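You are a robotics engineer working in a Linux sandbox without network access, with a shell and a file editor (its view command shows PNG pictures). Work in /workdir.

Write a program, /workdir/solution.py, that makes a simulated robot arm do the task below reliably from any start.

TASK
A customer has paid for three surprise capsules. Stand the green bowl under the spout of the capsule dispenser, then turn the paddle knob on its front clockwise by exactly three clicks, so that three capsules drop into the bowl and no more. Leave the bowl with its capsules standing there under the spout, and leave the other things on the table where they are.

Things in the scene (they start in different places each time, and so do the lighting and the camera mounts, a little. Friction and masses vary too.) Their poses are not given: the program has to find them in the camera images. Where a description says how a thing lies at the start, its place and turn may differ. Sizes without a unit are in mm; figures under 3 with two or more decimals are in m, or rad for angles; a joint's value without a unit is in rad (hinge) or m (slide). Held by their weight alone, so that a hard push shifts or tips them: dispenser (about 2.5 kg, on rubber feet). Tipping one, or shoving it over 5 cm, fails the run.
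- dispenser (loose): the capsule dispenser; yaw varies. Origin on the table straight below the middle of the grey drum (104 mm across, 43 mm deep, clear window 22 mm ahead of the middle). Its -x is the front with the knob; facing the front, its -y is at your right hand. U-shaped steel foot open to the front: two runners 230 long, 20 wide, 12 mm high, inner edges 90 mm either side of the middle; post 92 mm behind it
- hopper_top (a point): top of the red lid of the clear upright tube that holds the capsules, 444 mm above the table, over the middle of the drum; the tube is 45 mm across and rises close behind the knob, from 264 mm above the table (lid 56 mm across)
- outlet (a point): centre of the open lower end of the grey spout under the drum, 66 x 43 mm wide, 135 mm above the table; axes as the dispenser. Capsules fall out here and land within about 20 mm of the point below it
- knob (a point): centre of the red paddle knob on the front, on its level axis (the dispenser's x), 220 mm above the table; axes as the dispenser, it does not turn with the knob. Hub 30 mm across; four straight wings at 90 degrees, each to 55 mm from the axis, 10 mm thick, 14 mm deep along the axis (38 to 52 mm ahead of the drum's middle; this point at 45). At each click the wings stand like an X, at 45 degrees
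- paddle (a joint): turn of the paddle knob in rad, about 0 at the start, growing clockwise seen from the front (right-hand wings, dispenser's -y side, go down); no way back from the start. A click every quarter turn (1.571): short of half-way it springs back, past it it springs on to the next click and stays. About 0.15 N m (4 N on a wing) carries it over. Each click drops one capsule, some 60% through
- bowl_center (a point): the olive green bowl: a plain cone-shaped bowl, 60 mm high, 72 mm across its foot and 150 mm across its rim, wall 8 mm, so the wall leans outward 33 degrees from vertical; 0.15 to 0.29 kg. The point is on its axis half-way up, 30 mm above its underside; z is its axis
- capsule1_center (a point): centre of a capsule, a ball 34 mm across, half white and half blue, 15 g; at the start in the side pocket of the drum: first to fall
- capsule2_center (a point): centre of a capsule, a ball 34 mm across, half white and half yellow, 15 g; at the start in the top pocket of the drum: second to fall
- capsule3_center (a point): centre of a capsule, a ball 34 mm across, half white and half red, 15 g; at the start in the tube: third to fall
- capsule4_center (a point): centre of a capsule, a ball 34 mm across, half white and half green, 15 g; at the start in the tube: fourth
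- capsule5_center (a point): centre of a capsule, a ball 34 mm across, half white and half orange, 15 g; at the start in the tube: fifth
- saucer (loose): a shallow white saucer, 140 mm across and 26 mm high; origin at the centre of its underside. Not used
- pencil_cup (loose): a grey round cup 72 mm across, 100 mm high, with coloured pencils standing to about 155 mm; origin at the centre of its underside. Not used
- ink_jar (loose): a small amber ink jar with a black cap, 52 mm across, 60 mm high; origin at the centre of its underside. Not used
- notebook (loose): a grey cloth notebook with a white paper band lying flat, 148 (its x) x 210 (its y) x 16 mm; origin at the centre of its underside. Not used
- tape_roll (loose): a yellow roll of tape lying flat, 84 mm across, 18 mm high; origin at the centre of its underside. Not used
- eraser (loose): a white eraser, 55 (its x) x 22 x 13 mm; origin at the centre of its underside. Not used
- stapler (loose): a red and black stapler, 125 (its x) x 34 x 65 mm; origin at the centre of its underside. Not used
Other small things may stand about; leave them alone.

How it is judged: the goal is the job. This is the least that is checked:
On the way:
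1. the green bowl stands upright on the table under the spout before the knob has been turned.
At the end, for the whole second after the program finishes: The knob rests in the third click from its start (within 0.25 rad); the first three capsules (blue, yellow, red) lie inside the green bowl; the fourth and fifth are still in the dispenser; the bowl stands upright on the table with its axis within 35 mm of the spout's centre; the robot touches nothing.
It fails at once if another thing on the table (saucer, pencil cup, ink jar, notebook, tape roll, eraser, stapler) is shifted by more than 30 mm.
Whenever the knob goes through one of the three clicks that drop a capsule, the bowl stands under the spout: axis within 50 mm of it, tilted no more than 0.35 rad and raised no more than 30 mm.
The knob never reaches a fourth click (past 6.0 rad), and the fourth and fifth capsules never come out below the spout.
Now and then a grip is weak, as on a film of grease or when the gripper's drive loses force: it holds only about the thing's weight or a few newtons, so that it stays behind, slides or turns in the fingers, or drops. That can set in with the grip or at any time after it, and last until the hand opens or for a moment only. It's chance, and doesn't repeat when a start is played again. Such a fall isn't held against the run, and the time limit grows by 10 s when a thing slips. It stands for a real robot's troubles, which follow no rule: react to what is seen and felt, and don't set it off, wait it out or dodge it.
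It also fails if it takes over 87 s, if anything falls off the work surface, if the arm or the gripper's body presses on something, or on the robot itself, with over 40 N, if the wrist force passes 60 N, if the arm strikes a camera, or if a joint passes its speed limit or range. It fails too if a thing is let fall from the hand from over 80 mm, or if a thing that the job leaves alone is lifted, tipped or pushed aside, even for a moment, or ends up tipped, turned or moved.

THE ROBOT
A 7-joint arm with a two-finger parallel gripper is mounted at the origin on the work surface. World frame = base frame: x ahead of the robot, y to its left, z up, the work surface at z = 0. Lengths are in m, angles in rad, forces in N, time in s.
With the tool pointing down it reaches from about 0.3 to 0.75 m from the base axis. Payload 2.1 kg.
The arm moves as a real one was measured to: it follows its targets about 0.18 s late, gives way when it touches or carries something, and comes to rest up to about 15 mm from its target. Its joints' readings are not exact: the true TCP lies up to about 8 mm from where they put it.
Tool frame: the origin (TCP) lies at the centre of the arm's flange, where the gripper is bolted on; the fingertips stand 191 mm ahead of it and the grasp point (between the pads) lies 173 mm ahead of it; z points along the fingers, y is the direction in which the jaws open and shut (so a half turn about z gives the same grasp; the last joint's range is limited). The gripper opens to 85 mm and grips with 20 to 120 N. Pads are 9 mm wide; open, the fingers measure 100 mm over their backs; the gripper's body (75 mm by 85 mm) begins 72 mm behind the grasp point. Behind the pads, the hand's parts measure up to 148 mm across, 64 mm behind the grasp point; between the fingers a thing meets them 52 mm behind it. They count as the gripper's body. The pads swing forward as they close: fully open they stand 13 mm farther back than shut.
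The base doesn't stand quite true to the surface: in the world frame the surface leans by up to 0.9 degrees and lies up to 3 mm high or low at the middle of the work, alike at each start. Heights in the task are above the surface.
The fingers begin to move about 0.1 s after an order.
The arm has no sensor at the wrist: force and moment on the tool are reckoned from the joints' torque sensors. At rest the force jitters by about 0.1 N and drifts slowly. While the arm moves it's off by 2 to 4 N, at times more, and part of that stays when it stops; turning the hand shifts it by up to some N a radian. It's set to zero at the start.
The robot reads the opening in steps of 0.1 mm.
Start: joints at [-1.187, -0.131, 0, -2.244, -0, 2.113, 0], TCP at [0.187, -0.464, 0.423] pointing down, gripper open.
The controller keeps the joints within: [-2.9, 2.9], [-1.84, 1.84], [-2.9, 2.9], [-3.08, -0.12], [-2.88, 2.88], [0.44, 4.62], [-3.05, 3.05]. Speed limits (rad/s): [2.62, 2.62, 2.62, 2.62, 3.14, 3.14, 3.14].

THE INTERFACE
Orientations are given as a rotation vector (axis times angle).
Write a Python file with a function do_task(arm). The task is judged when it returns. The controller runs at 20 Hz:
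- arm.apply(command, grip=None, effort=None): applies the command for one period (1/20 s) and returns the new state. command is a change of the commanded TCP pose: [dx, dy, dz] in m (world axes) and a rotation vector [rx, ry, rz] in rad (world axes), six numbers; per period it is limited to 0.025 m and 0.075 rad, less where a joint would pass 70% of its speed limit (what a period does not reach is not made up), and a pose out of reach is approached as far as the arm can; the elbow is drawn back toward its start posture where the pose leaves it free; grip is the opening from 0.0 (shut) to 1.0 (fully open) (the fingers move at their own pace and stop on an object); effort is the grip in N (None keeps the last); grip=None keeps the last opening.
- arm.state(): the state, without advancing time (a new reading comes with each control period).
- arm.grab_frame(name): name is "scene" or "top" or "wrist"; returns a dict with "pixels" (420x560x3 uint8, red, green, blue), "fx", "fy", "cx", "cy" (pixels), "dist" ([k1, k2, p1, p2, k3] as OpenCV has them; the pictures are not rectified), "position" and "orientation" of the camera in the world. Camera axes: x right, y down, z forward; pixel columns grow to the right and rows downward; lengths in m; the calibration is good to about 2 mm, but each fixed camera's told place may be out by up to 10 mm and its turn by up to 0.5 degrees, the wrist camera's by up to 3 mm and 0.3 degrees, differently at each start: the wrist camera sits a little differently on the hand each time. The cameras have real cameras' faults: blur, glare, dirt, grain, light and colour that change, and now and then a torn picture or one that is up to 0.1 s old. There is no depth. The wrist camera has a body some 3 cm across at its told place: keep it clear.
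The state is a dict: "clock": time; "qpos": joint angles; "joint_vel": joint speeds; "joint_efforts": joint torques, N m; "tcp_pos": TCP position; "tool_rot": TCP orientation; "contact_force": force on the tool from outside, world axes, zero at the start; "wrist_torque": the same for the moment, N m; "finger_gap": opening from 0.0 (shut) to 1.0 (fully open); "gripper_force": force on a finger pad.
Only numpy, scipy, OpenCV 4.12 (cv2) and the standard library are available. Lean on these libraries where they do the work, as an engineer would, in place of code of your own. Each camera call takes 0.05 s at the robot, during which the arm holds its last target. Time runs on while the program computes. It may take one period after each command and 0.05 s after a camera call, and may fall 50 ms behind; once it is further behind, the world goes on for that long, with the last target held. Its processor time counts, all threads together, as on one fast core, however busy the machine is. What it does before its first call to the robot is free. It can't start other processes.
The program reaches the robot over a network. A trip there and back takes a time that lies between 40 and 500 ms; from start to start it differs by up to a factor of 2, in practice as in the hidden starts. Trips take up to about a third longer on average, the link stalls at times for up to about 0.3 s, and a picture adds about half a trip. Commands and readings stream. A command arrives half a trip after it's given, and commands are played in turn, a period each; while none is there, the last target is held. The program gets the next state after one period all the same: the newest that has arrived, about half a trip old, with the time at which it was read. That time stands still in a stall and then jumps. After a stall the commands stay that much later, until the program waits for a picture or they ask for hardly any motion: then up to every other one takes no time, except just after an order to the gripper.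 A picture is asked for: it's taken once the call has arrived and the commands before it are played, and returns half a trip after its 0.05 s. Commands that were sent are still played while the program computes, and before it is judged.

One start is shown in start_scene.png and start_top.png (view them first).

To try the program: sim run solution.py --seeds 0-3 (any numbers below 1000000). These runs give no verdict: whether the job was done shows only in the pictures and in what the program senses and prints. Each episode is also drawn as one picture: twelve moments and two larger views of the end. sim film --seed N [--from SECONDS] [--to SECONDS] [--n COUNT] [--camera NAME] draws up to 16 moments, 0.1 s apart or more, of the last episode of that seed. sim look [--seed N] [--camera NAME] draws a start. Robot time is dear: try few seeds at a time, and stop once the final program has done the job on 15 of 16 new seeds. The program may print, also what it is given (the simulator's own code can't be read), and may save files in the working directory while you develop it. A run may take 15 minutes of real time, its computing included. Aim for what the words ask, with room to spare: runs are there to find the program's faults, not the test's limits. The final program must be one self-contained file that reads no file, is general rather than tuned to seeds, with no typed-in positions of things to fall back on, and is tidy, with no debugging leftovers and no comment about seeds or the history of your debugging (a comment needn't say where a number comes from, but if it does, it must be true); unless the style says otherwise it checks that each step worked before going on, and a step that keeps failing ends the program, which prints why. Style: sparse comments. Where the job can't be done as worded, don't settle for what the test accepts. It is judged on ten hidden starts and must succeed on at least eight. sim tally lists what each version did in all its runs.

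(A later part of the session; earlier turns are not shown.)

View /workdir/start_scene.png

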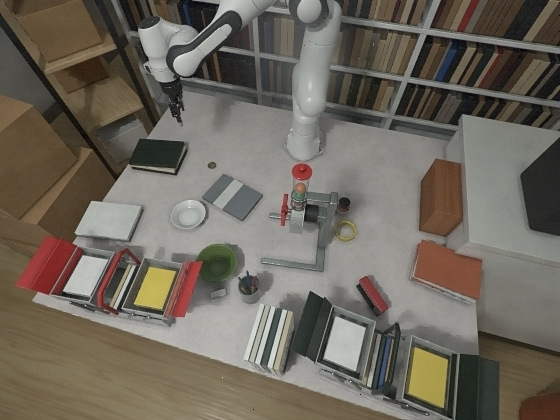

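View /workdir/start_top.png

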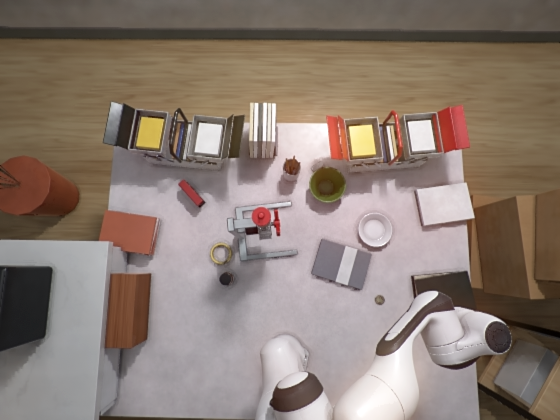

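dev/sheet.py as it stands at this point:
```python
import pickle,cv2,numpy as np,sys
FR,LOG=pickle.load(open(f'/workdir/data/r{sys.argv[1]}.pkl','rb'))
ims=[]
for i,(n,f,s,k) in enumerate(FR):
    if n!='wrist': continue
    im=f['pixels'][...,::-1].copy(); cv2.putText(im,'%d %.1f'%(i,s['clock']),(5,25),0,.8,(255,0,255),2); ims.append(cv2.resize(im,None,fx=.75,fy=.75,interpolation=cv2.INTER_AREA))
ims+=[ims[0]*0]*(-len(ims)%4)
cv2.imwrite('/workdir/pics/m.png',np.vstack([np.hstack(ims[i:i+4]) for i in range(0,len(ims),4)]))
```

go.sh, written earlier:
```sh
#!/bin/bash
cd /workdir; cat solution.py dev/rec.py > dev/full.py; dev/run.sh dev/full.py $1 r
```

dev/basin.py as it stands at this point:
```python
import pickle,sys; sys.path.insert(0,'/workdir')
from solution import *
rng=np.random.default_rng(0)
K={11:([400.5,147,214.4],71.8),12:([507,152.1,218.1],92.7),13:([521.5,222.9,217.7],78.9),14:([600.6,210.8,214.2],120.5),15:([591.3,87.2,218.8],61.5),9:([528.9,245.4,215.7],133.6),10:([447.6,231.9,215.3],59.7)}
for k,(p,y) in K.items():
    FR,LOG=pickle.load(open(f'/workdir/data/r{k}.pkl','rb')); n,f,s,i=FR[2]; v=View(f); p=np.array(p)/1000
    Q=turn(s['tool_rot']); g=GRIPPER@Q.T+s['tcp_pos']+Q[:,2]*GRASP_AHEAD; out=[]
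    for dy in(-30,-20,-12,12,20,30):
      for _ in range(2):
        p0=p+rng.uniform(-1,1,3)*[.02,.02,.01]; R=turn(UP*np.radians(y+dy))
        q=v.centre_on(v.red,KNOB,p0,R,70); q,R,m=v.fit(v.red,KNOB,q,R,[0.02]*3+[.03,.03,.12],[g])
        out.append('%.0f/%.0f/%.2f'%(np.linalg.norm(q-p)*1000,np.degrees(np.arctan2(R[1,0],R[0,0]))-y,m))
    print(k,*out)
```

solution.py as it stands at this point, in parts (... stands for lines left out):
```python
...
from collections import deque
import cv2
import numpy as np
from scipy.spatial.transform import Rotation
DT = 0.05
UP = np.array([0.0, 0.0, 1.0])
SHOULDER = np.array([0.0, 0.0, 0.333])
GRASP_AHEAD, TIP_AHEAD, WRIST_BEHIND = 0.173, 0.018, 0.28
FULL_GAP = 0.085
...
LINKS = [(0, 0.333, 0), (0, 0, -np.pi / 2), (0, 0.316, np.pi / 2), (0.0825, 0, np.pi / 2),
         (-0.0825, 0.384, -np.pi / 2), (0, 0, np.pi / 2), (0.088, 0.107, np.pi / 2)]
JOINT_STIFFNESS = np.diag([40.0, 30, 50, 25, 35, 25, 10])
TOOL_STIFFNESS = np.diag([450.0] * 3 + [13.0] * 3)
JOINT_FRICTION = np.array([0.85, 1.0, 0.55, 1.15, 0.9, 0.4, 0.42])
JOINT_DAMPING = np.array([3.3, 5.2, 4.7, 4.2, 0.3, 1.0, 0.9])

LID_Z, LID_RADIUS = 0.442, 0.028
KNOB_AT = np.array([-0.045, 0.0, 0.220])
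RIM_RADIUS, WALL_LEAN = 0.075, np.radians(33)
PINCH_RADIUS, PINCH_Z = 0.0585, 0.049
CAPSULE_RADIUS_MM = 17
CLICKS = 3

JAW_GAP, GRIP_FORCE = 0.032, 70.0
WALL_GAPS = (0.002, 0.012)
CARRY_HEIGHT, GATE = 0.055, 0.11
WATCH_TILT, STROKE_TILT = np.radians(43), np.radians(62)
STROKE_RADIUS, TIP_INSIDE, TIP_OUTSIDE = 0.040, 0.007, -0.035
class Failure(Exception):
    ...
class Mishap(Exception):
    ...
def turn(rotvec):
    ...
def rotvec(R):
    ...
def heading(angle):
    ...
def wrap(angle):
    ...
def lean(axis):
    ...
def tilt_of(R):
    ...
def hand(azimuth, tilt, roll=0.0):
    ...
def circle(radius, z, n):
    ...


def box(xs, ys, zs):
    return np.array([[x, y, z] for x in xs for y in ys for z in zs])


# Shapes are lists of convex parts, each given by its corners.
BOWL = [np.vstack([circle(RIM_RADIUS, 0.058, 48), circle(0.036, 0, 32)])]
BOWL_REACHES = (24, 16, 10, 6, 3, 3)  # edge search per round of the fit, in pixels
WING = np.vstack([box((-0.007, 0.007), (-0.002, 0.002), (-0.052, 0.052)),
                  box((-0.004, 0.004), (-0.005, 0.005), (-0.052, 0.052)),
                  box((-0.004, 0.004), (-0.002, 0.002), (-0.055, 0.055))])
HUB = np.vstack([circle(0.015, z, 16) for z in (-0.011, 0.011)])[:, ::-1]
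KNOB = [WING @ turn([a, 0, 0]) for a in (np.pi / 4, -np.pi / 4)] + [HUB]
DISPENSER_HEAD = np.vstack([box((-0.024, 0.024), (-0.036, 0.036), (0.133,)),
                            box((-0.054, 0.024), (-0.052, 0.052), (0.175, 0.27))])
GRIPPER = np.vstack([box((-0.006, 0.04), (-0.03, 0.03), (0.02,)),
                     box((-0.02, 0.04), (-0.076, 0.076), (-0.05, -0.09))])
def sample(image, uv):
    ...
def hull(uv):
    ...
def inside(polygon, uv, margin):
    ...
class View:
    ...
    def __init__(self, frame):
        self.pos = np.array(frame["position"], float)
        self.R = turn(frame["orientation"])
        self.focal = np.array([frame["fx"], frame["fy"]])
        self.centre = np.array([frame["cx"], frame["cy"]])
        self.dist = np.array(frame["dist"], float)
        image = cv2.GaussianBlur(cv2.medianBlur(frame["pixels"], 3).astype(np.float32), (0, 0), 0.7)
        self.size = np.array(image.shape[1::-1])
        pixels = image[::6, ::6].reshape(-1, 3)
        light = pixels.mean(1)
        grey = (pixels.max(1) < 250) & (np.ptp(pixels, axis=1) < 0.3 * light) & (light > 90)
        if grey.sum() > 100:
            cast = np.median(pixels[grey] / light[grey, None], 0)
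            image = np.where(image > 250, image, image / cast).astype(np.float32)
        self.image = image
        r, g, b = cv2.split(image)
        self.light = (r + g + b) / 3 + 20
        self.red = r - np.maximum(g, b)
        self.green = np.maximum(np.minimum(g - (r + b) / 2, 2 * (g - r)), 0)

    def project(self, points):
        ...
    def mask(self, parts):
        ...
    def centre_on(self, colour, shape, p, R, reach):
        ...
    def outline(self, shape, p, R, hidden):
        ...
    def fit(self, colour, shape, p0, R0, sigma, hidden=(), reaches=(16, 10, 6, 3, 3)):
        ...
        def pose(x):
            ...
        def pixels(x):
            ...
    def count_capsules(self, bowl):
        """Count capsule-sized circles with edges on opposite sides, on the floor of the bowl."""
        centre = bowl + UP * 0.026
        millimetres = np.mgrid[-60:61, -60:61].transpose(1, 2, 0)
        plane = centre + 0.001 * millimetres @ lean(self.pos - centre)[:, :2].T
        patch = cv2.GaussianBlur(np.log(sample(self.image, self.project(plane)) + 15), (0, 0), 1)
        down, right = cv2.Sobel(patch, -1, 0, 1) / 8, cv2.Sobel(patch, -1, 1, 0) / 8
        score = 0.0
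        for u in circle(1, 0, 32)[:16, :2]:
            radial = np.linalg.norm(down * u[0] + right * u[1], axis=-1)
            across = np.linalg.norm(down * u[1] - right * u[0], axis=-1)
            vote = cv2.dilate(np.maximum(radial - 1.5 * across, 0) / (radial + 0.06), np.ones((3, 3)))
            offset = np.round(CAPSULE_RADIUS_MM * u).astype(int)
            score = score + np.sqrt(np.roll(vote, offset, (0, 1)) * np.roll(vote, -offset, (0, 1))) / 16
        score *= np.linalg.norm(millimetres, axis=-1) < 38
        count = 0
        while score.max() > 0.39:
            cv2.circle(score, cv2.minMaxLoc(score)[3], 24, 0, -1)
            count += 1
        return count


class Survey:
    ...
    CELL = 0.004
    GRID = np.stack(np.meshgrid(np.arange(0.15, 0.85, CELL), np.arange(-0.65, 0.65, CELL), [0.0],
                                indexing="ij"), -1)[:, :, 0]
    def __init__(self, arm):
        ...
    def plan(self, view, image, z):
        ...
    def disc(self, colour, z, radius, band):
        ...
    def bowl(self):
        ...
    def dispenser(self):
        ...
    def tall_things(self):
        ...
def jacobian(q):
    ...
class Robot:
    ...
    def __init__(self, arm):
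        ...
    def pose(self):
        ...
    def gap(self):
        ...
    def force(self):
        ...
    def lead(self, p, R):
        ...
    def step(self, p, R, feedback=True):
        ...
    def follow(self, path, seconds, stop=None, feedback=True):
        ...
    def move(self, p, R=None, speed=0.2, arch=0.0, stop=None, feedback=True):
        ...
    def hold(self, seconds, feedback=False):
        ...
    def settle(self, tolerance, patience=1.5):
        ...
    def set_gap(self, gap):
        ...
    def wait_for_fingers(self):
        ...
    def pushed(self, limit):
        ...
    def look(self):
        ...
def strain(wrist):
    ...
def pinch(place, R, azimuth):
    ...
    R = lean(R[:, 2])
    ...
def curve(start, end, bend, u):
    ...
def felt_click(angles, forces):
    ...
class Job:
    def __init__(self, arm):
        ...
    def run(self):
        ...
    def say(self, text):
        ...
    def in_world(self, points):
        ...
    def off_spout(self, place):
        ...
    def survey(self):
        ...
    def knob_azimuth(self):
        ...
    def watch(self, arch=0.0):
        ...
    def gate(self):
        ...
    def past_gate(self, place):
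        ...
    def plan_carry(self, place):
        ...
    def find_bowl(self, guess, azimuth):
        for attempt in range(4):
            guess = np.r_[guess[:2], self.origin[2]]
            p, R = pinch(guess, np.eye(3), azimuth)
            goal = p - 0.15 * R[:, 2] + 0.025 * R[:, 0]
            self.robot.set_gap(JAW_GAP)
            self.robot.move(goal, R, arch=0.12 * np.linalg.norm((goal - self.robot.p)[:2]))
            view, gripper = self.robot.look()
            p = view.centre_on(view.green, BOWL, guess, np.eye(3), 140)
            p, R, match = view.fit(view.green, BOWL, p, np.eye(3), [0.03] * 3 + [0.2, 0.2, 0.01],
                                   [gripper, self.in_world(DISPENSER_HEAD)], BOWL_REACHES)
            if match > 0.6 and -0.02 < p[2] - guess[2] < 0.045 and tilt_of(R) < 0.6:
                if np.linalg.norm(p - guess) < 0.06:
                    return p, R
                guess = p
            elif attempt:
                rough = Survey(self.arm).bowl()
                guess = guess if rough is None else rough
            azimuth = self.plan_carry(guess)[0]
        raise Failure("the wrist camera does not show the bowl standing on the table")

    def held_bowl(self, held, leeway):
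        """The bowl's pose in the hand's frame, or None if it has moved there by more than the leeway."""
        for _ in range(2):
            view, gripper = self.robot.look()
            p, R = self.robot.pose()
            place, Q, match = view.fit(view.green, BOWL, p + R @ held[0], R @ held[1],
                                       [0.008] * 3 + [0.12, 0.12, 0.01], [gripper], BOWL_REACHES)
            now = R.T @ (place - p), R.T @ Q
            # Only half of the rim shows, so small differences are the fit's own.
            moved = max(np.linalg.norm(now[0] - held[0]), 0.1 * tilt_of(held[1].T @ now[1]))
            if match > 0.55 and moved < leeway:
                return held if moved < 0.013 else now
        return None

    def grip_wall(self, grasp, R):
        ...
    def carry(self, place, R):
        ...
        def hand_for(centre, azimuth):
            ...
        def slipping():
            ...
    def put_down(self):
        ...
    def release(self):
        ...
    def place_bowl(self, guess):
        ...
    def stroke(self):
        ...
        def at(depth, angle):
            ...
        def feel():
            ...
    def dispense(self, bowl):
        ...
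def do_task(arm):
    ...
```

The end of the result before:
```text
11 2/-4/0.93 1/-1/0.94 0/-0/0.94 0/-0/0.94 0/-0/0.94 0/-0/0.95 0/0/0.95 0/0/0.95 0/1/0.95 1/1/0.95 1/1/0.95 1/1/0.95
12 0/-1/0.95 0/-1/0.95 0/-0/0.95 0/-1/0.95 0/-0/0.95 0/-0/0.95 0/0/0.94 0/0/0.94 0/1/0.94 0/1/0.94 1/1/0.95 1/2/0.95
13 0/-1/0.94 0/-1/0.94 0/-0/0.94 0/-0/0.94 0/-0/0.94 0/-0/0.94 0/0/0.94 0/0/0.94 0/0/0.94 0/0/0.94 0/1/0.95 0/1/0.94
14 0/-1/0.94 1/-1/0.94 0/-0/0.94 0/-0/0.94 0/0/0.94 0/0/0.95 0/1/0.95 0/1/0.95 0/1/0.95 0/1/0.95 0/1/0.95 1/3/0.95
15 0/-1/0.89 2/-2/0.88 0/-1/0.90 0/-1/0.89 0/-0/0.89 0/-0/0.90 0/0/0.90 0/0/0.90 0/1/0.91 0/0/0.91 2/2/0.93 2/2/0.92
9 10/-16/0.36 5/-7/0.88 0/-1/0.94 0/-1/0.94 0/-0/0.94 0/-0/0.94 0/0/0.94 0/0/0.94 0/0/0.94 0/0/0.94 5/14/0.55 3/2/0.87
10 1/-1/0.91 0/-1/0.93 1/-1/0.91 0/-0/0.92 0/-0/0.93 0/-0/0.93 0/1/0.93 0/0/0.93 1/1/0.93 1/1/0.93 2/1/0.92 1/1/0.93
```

```bash
cd /workdir; dev/go.sh 20-27 | grep -v "fit knob\|printed\|drawn"; cp /tmp/o.txt data/batch2.txt; grep "fit knob" /tmp/o.txt | awk '{print $NF}' | sort | head -3; python3 dev/clear.py 20 21 22 23 24 25 26 27
```

```text
seed 20: ran (47.76 s, 0.07 s of it while the program computed)
  peaks (forces smoothed over 0.04 s; joint_speed as a share of its limit): {'wrist_N': 4.88, 'joint_speed': 0.33}
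          fit bowl [ 443.3 -378.8   -4.9] d 4.2 tilt 1.3 m 1.00
          fit bowl [ 441.5 -378.2   50.7] d 4.6 tilt 3.9 m 1.00
          fit bowl [513.6  64.8  48.3] d 4.4 tilt 4.1 m 1.00
          fit bowl [459.9 164.9  -5.6] d 0.4 tilt 1.2 m 1.00
     22.9 s  the bowl is 3 mm from the spout's axis, tilted 1 degrees
     32.4 s  click felt, capsules seen in the bowl: 1
     39.5 s  click felt, capsules seen in the bowl: 2
     46.3 s  click felt, capsules seen in the bowl: 3
     46.3 s  done, with the bowl 2 mm from the spout's axis
seed 21: ran (50.15 s, 0.08 s of it while the program computed)
  peaks (forces smoothed over 0.04 s; joint_speed as a share of its limit): {'wrist_N': 4.71, 'joint_speed': 0.31}
          fit bowl [ 601.9 -246.6   -5.3] d 2.2 tilt 1.1 m 0.99
          fit bowl [ 606.3 -244.7   53.3] d 7.6 tilt 2.4 m 0.95
          fit bowl [515.2 182.4  43.9] d 7.9 tilt 3.1 m 0.99
          fit bowl [500.6 295.1  -6. ] d 3.3 tilt 0.6 m 1.00
     24.4 s  the bowl is 1 mm from the spout's axis, tilted 1 degrees
     34.4 s  click felt, capsules seen in the bowl: 1
     41.5 s  click felt, capsules seen in the bowl: 2
     48.6 s  click felt, capsules seen in the bowl: 3
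     48.6 s  done, with the bowl 1 mm from the spout's axis
seed 22: ran (50.01 s, 0.07 s of it while the program computed)
  peaks (forces smoothed over 0.04 s; joint_speed as a share of its limit): {'wrist_N': 4.92, 'joint_speed': 0.37}
          fit bowl [ 445.2 -323.6   -5.5] d 2.5 tilt 1.1 m 0.99
          fit bowl [ 448.6 -318.5   52. ] d 9.2 tilt 2.7 m 0.99
          fit bowl [442.8 133.2  53.8] d 9.3 tilt 2.2 m 1.00
          fit bowl [467.6 240.3  -7.1] d 4.3 tilt 0.9 m 1.00
     24.6 s  the bowl is 5 mm from the spout's axis, tilted 1 degrees
     34.4 s  click felt, capsules seen in the bowl: 1
     41.6 s  click felt, capsules seen in the bowl: 2
     48.5 s  click felt, capsules seen in the bowl: 3
     48.5 s  done, with the bowl 5 mm from the spout's axis
seed 23: ran (49.37 s, 0.07 s of it while the program computed)
  peaks (forces smoothed over 0.04 s; joint_speed as a share of its limit): {'wrist_N': 4.68, 'joint_speed': 0.36}
          fit bowl [ 667.8 -104.2   -5.6] d 2.9 tilt 0.9 m 1.00
          fit bowl [ 672.  -101.3   57.5] d 5.3 tilt 0.2 m 1.00
          fit bowl [474.5 161.5  50.9] d 4.6 tilt 1.4 m 1.00
          fit bowl [483.6 277.5  -4.1] d 3.3 tilt 0.5 m 1.00
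     22.9 s  the bowl is 3 mm from the spout's axis, tilted 1 degrees
     32.7 s  click felt, capsules seen in the bowl: 1
     39.6 s  click felt, capsules seen in the bowl: 2
     47.9 s  click felt, capsules seen in the bowl: 2
    Stopped: the knob went through 3 clicks, but the bowl shows 2 capsules.
seed 24: ran (51.73 s, 0.07 s of it while the program computed)
  peaks (forces smoothed over 0.04 s; joint_speed as a share of its limit): {'wrist_N': 9.42, 'joint_speed': 0.36}
          fit bowl [590.3  23.5 -13.5] d 6.4 tilt 2.7 m 0.96
          fit bowl [593.8  27.6  54. ] d 8.5 tilt 5.8 m 0.87
          fit bowl [455.9 158.   52.9] d 7.0 tilt 5.6 m 0.58
          fit bowl [482.4 286.7 -29.5] d 32.0 tilt 3.9 m 0.89
          fit bowl [481.9 284.8 -27.7] d 29.4 tilt 3.4 m 0.91
          fit bowl [484.2 286.9 -30.7] d 35.9 tilt 4.3 m 0.87
          fit bowl [480.9 278.4 -20.4] d 21.2 tilt 1.9 m 0.91
     26.3 s  the bowl is 7 mm from the spout's axis, tilted 2 degrees
     36.1 s  click felt, capsules seen in the bowl: 1
     43.1 s  click felt, capsules seen in the bowl: 2
     50.3 s  click felt, capsules seen in the bowl: 3
     50.3 s  done, with the bowl 9 mm from the spout's axis
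seed 25: ran (45.33 s, 0.06 s of it while the program computed)
  peaks (forces smoothed over 0.04 s; joint_speed as a share of its limit): {'wrist_N': 4.99, 'joint_speed': 0.41}
          fit bowl [ 393.6 -308.    -5.9] d 3.5 tilt 1.3 m 1.00
          fit bowl [ 399.5 -306.3   51. ] d 6.2 tilt 2.1 m 0.99
          fit bowl [567.5  41.2  53.6] d 5.8 tilt 2.5 m 0.98
          fit bowl [568.3 151.6  -8.8] d 3.9 tilt 0.9 m 1.00
     20.1 s  the bowl is 3 mm from the spout's axis, tilted 1 degrees
     29.8 s  click felt, capsules seen in the bowl: 1
     36.9 s  click felt, capsules seen in the bowl: 2
     43.9 s  click felt, capsules seen in the bowl: 3
     43.9 s  done, with the bowl 4 mm from the spout's axis
seed 26: ran (44.47 s, 0.09 s of it while the program computed)
  peaks (forces smoothed over 0.04 s; joint_speed as a share of its limit): {'wrist_N': 5.23, 'joint_speed': 0.35}
          fit bowl [583.9  -7.9  -8.3] d 2.9 tilt 0.8 m 1.00
          fit bowl [586.4  -2.7  50.9] d 8.3 tilt 2.6 m 1.00
          fit bowl [530.3 149.   50.4] d 9.2 tilt 3.3 m 1.00
          fit bowl [513.2 248.2  -6.9] d 1.6 tilt 1.0 m 1.00
     18.8 s  the bowl is 3 mm from the spout's axis, tilted 1 degrees
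     28.7 s  click felt, capsules seen in the bowl: 1
     36.0 s  click felt, capsules seen in the bowl: 2
     43.0 s  click felt, capsules seen in the bowl: 3
     43.0 s  done, with the bowl 3 mm from the spout's axis
seed 27: ran (47.28 s, 0.05 s of it while the program computed)
  peaks (forces smoothed over 0.04 s; joint_speed as a share of its limit): {'wrist_N': 4.49, 'joint_speed': 0.39}
          fit bowl [ 415.9 -323.5   -4.9] d 5.7 tilt 1.3 m 1.00
          fit bowl [ 414.7 -317.8   55.4] d 7.4 tilt 3.8 m 1.00
          fit bowl [533.9  -0.6  57.1] d 8.9 tilt 3.7 m 1.00
          fit bowl [550.2 107.   -6.3] d 2.4 tilt 0.7 m 1.00
     21.4 s  the bowl is 2 mm from the spout's axis, tilted 1 degrees
     31.3 s  click felt, capsules seen in the bowl: 1
     38.8 s  click felt, capsules seen in the bowl: 2
     45.8 s  click felt, capsules seen in the bowl: 3
     45.8 s  done, with the bowl 3 mm from the spout's axis
8 run
0.93
0.93
0.93
20 [ 0.75 -0.03] hand 0.087 @15.8 bowl 0.104 @14.8 close shift [ 2.9 -2.3 -0.9] Fmax 9.6 @43.3 qmargin 0.83
21 [ 0.71 -0.01] hand 0.082 @16.1 bowl 0.038 @15.4 close shift [ 0.8 -2.2 -0. ] Fmax 6.1 @38.6 qmargin 0.77
22 [ 0.71 -0.04] hand 0.172 @40.0 bowl 0.156 @15.8 close shift [ 0.1 -0.5  0. ] Fmax 6.9 @38.0 qmargin 0.37
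23 [ 0.7  -0.11] hand 0.000 @10.4 bowl -0.083 @12.5 close shift [ 0.7 -0.3  0.4] Fmax 7.8 @20.0 qmargin 0.55
24 [ 0.8  -0.04] hand 0.137 @11.6 bowl 0.109 @11.6 close shift [ 2.  -2.7 -1.9] Fmax 6.4 @39.8 qmargin 0.40
25 [ 0.8  -0.02] hand 0.116 @35.4 bowl 0.132 @14.4 close shift [-0.  -0.4 -0. ] Fmax 9.5 @9.3 qmargin 0.84
26 [0.73 0.  ] hand 0.065 @12.0 bowl 0.031 @9.5 close shift [-0.1 -1.2 -0.1] Fmax 6.2 @32.7 qmargin 0.78
27 [ 0.78 -0.03] hand 0.116 @36.8 bowl 0.133 @15.9 close shift [ 1.5  0.1 -0.2] Fmax 6.0 @35.4 qmargin 0.83
```

```bash
cd /workdir; python3 dev/sheet.py 23; cp pics/m.png pics/m0.png; python3 dev/sheet.py 24; ls pics | grep _23.png
```

View /workdir/pics/m0.png

View /workdir/pics/m.png

```text
film_43_23.png
```

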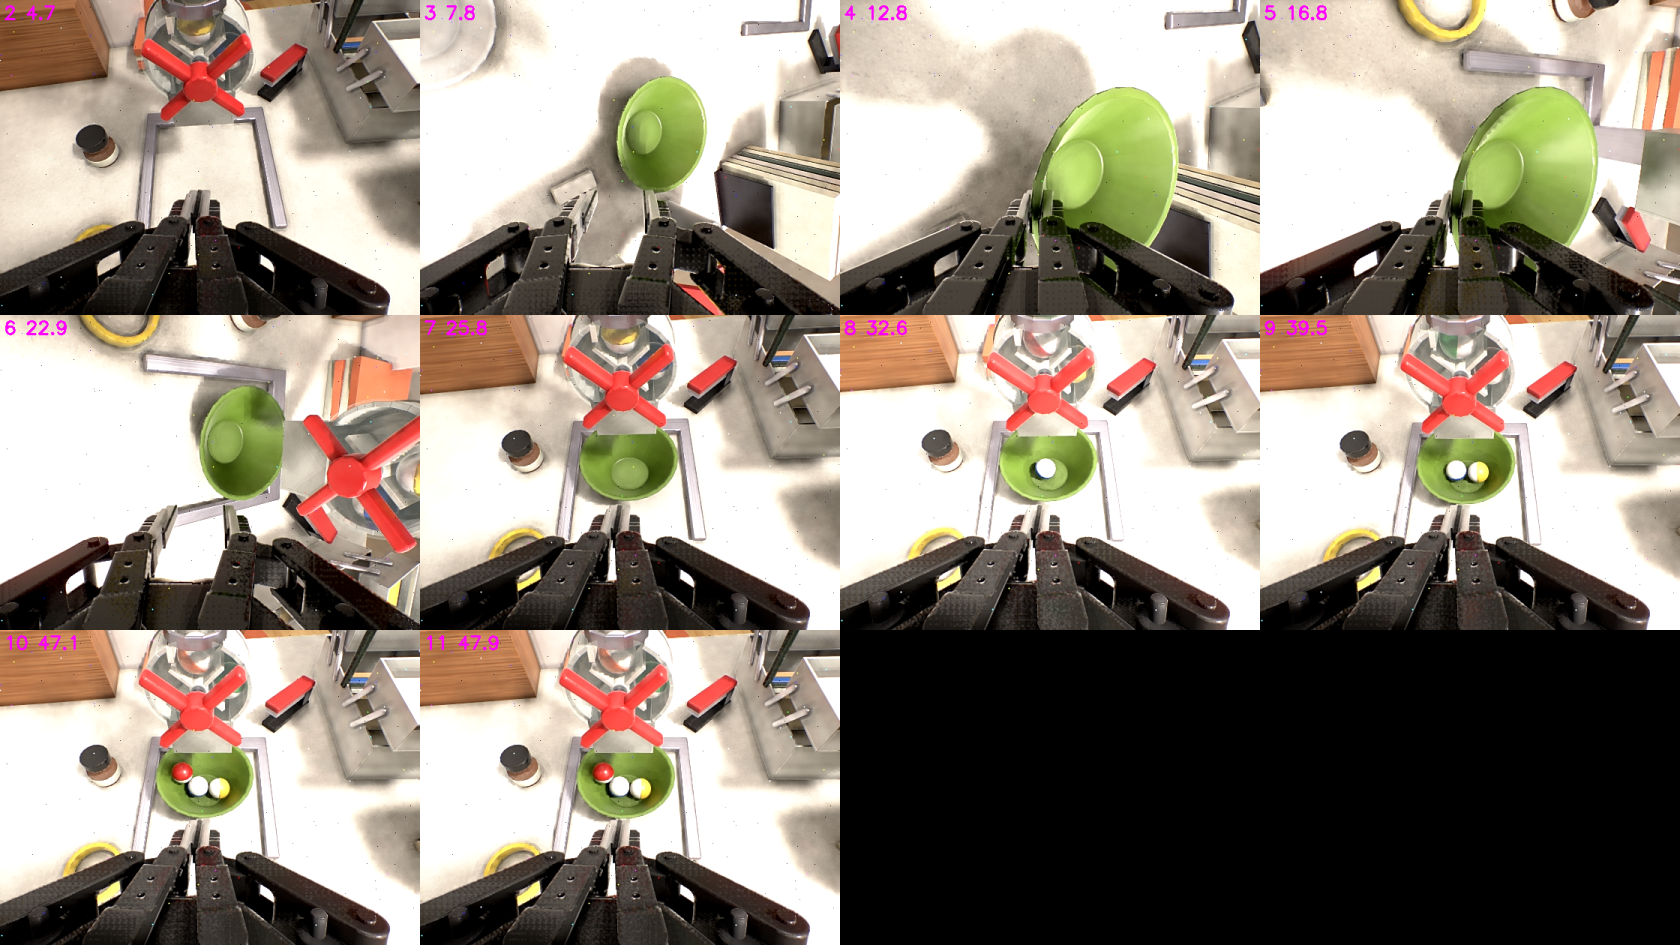

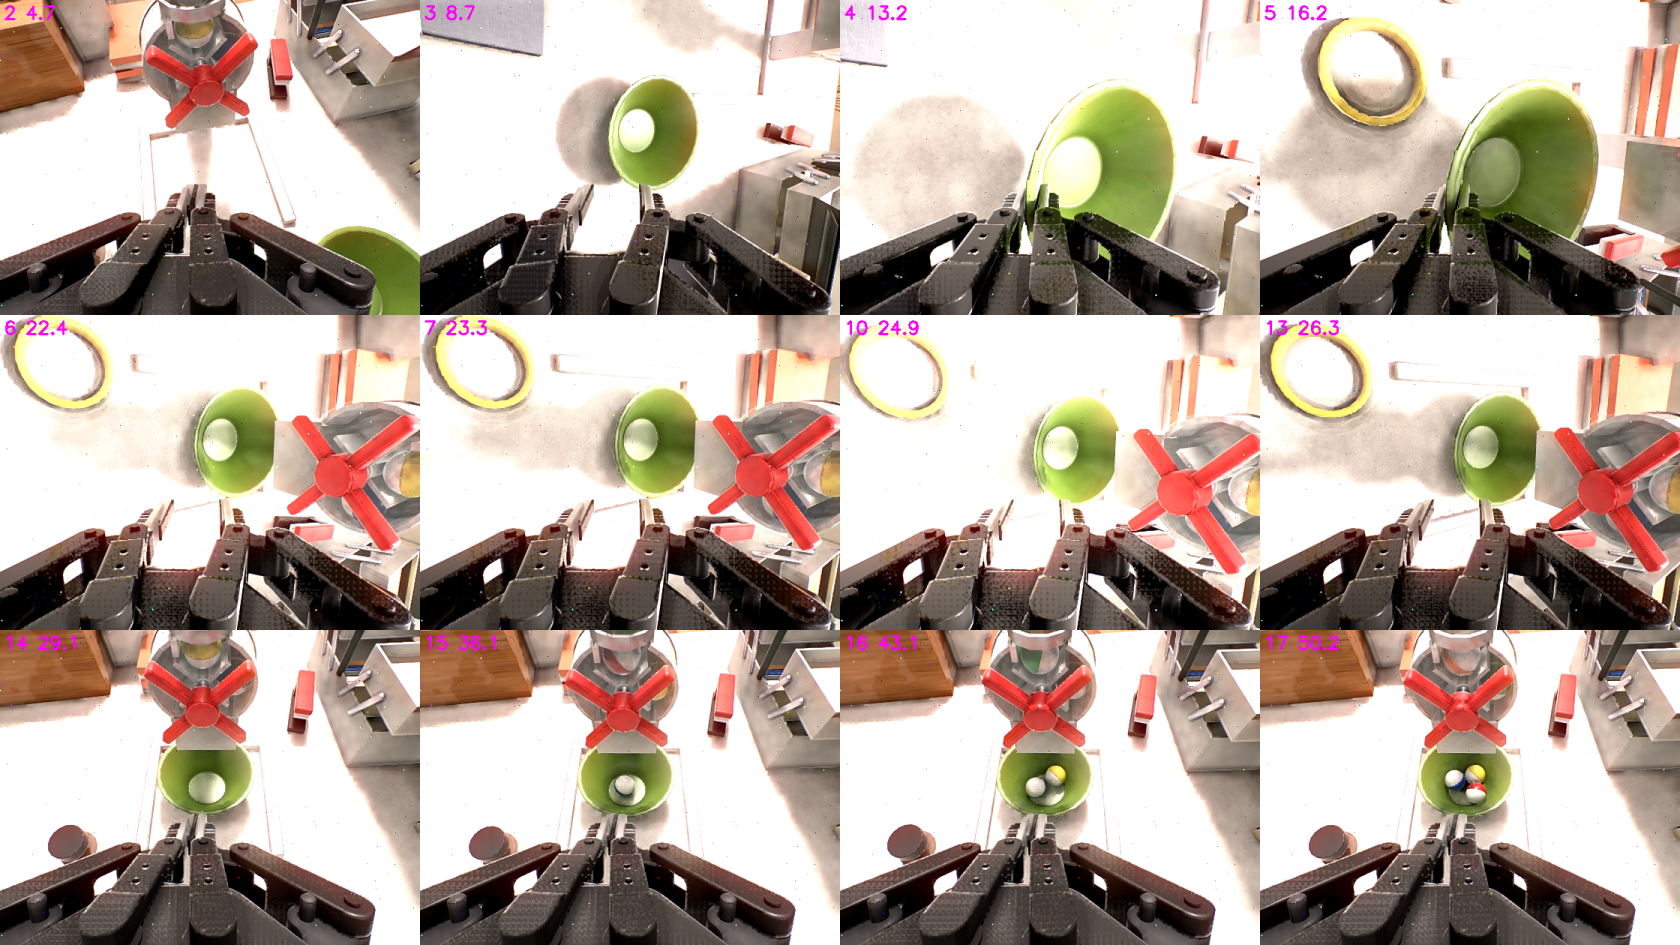

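```bash
cd /workdir; python3 - <<'E'
s=open('solution.py').read()
def rep(a,b):
    global s
    assert s.count(a)==1,a
    s=s.replace(a,b)
rep("""        self.green = np.maximum(np.minimum(g - (r + b) / 2, 2 * (g - r)), 0)
""","""        self.green = np.maximum(np.minimum(g - (r + b) / 2, 2 * (g - r)), 0)
        self.olive = np.maximum(g - np.minimum(r, b), 0)  # also holds where overexposure turns green yellow
""")
rep("view.fit(view.green, BOWL, p, np","view.fit(view.olive, BOWL, p, np")
rep("view.fit(view.green, BOWL, p + R","view.fit(view.olive, BOWL, p + R")
rep("np.mgrid[-60:61, -60:61]","np.mgrid[-72:73, -72:73]")
rep("axis=-1) < 38","axis=-1) < 52")
rep("""            if match > 0.6 and -0.02 < p[2] - guess[2] < 0.045 and tilt_of(R) < 0.6:
""","""            # A rim bleached by glare looks small, and so too far away: below the table.
            sunk = max(guess[2] - 0.005 - p[2], 0)
            sight = view.pos - p - UP * RIM_Z
            p = p + sight * sunk / sight[2]
            if match > 0.6 and sunk < 0.04 and p[2] - guess[2] < 0.045 and tilt_of(R) < 0.6:
""")
rep("RIM_RADIUS, WALL_LEAN = 0.075, np.radians(33)","RIM_RADIUS, RIM_Z, WALL_LEAN = 0.075, 0.058, np.radians(33)")
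rep("circle(RIM_RADIUS, 0.058, 48)","circle(RIM_RADIUS, RIM_Z, 48)")
open('solution.py','w').write(s)
E
cat > dev/reg.py <<'E'
import pickle,sys; sys.path.insert(0,'/workdir')
from solution import *
np.set_printoptions(precision=1,suppress=True,linewidth=200)
for k in [9,10,11,12,13,14,15,16,17,18,20,21,22,23,24,25,26,27]:
    FR,LOG=pickle.load(open(f'/workdir/data/r{k}.pkl','rb'))
    W=[(View(f),s) for n,f,s,i in FR if n=='wrist']
    def tp(s): R=turn(s['tool_rot']); return s['tcp_pos']+R[:,2]*GRASP_AHEAD,R
    v,s=W[0]; p,R=tp(s); az=np.arctan2(R[1,2],R[0,2]); kn=p+.114*heading(az); Q=turn(UP*az)
    kn=v.centre_on(v.red,KNOB,kn,Q,70); kn,Q,m=v.fit(v.red,KNOB,kn,Q,[.02]*3+[.03,.03,.12],[GRIPPER@R.T+p]); o=kn-Q@KNOB_AT; o[2]=kn[2]-.22
    out=[]
    for v,s in (W[1],W[4]):
        p,R=tp(s); az=np.arctan2(R[1,2],R[0,2]); g=p+.15*R[:,2]-.025*R[:,0]+PINCH_RADIUS*heading(az); g[2]=o[2]
        c=v.centre_on(v.green,BOWL,g,np.eye(3),140)
        for col in (v.green,v.olive):
            b,B,m=v.fit(col,BOWL,c,np.eye(3),[.03]*3+[.2,.2,.01],[GRIPPER@R.T+p,DISPENSER_HEAD@Q.T+o],BOWL_REACHES); out.append('%5.1f %.1f %.2f|'%((b[2]-o[2])*1000,np.degrees(tilt_of(B)),m))
    for v,s in W[2:4]:
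        p,R=tp(s); az=np.arctan2(R[1,2],R[0,2]); g,G=pinch(np.zeros(3),np.eye(3),az); p0,R0=p+R@G.T@-g,R@G.T
        for col in (v.green,v.olive):
            P,B,m=v.fit(col,BOWL,p0,R0,[.008]*3+[.12,.12,.01],[GRIPPER@R.T+p],BOWL_REACHES); out.append('%4.1f %.1f %.2f|'%(np.linalg.norm(P-p0)*1000,np.degrees(tilt_of(R0.T@B)),m))
    b[2]=max(b[2],o[2]-.005)
    print(k,*out,[v.count_capsules(b) for v,s in W[-4:]])
E
python3 dev/reg.py; sim film --seed 23 --from 8 --to 17 --n 12 --camera top
```

```text
9  -0.9 1.0 0.99|  -1.8 0.6 0.97|  -6.0 2.0 0.93|  -3.8 2.8 0.83|  8.9 3.3 0.87| 10.8 1.4 0.97|  8.6 1.7 1.00|  8.7 1.6 0.97| [0, 1, 2, 3]
10  -4.3 1.2 1.00|  -5.5 1.2 1.00|  -3.0 1.0 1.00|  -3.7 1.0 1.00|  5.8 0.2 1.00|  5.4 0.3 1.00|  6.3 0.3 1.00|  4.8 0.1 0.96| [0, 1, 2, 3]
11  -1.3 0.5 1.00|  -2.0 0.4 1.00|   0.9 0.7 1.00|   0.4 0.6 1.00| 12.2 3.1 0.99| 12.2 3.2 0.99| 11.5 3.4 0.98|  6.3 12.2 0.46| [0, 1, 2, 3]
12  -2.2 1.2 1.00|  -2.6 1.2 0.99|  -3.9 0.8 1.00|  -4.5 0.8 1.00|  8.3 2.0 1.00|  8.9 2.2 0.99|  8.5 2.4 1.00|  9.2 2.7 1.00| [0, 1, 2, 3]
13  -1.4 0.5 1.00|  -4.3 2.4 0.91|  -1.1 0.8 0.91|   1.0 3.8 0.79|  9.2 1.8 1.00|  9.1 1.9 1.00|  8.1 1.5 1.00|  7.9 1.6 0.99| [0, 1, 2, 3]
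14   0.5 1.3 1.00|  -0.1 1.2 1.00|  -1.1 1.0 1.00|  -1.2 1.2 1.00|  7.3 2.2 1.00|  7.3 2.2 0.94|  7.2 2.6 1.00|  7.5 2.7 1.00| [0, 1, 2, 3]
15  -5.3 0.9 1.00|  -5.5 1.4 1.00|  -5.3 1.3 1.00|  -6.1 1.5 1.00|  4.5 0.7 0.99|  4.2 0.9 1.00|  4.7 0.8 1.00|  4.7 0.7 1.00| [0, 1, 2, 3]
16  -3.1 0.6 1.00|  -4.1 0.5 1.00|  -1.8 0.9 1.00|  -2.2 0.7 1.00|  5.9 1.5 1.00|  5.8 1.5 1.00|  6.4 1.6 1.00|  6.3 1.9 1.00| [0, 1, 2, 3]
17  -5.6 1.1 1.00|  -6.0 1.0 1.00|  -4.6 1.2 1.00|  -5.2 1.0 1.00|  7.0 1.0 0.96|  7.6 0.9 0.95|  7.1 0.5 0.97|  6.9 0.1 0.97| [0, 1, 2, 3]
18  -1.6 0.8 1.00|  -1.2 1.2 1.00|  -1.6 0.8 1.00|  -1.8 1.2 0.99| 11.4 1.3 1.00| 10.9 1.6 1.00| 10.9 1.0 1.00| 10.4 1.1 1.00| [0, 1, 2, 3]
20  -0.6 1.3 1.00|  -1.5 1.2 1.00|  -1.3 1.2 1.00|  -2.1 1.1 1.00|  4.8 3.9 1.00|  5.5 3.6 1.00|  4.5 3.9 1.00|  4.3 3.6 1.00| [0, 1, 2, 3]
21  -2.2 1.1 0.99|  -3.3 1.0 1.00|  -2.9 0.6 1.00|  -3.2 0.5 1.00|  7.8 2.5 0.95|  7.7 2.0 0.96|  8.0 1.8 0.99|  8.1 1.8 0.99| [0, 1, 2, 3]
22  -1.9 1.2 0.99|  -6.8 1.6 1.00|  -3.5 0.9 1.00|  -7.3 0.8 1.00|  9.6 2.6 1.00|  9.7 1.8 0.95|  9.4 2.2 0.99|  9.2 1.8 0.98| [0, 1, 2, 3]
23  -3.0 0.9 1.00|  -3.9 1.0 1.00|  -1.6 0.5 1.00|  -2.0 0.9 1.00|  5.2 0.4 1.00|  6.1 0.2 1.00|  4.5 1.0 1.00|  5.2 0.9 1.00| [1, 2, 3, 3]
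24 -11.6 2.6 0.96| -13.6 2.0 0.97| -27.6 4.0 0.90| -26.7 3.6 0.88|  8.6 5.6 0.86| 16.2 3.9 0.84|  6.5 5.2 0.56|  4.8 1.9 0.76| [0, 1, 2, 3]
25  -1.0 1.3 1.00|  -1.0 1.4 1.00|  -3.8 0.9 1.00|  -3.7 0.9 1.00|  6.4 2.1 1.00|  5.8 2.3 1.00| 16.5 1.3 0.72|  5.5 2.3 1.00| [0, 1, 2, 3]
26  -2.8 0.8 1.00|  -3.1 1.0 1.00|  -1.4 0.9 1.00|  -1.9 0.9 1.00|  8.1 2.7 1.00|  8.2 2.7 1.00|  9.3 3.2 1.00|  9.7 3.5 1.00| [0, 1, 2, 3]
27   0.2 1.3 1.00|  -0.4 1.3 1.00|  -1.3 0.7 1.00|  -1.7 0.7 1.00|  7.4 3.7 1.00|  8.3 4.7 1.00|  8.9 3.8 1.00|  8.7 4.3 0.94| [0, 1, 2, 3]
picture: /workdir/pics/part_0_23.png
```

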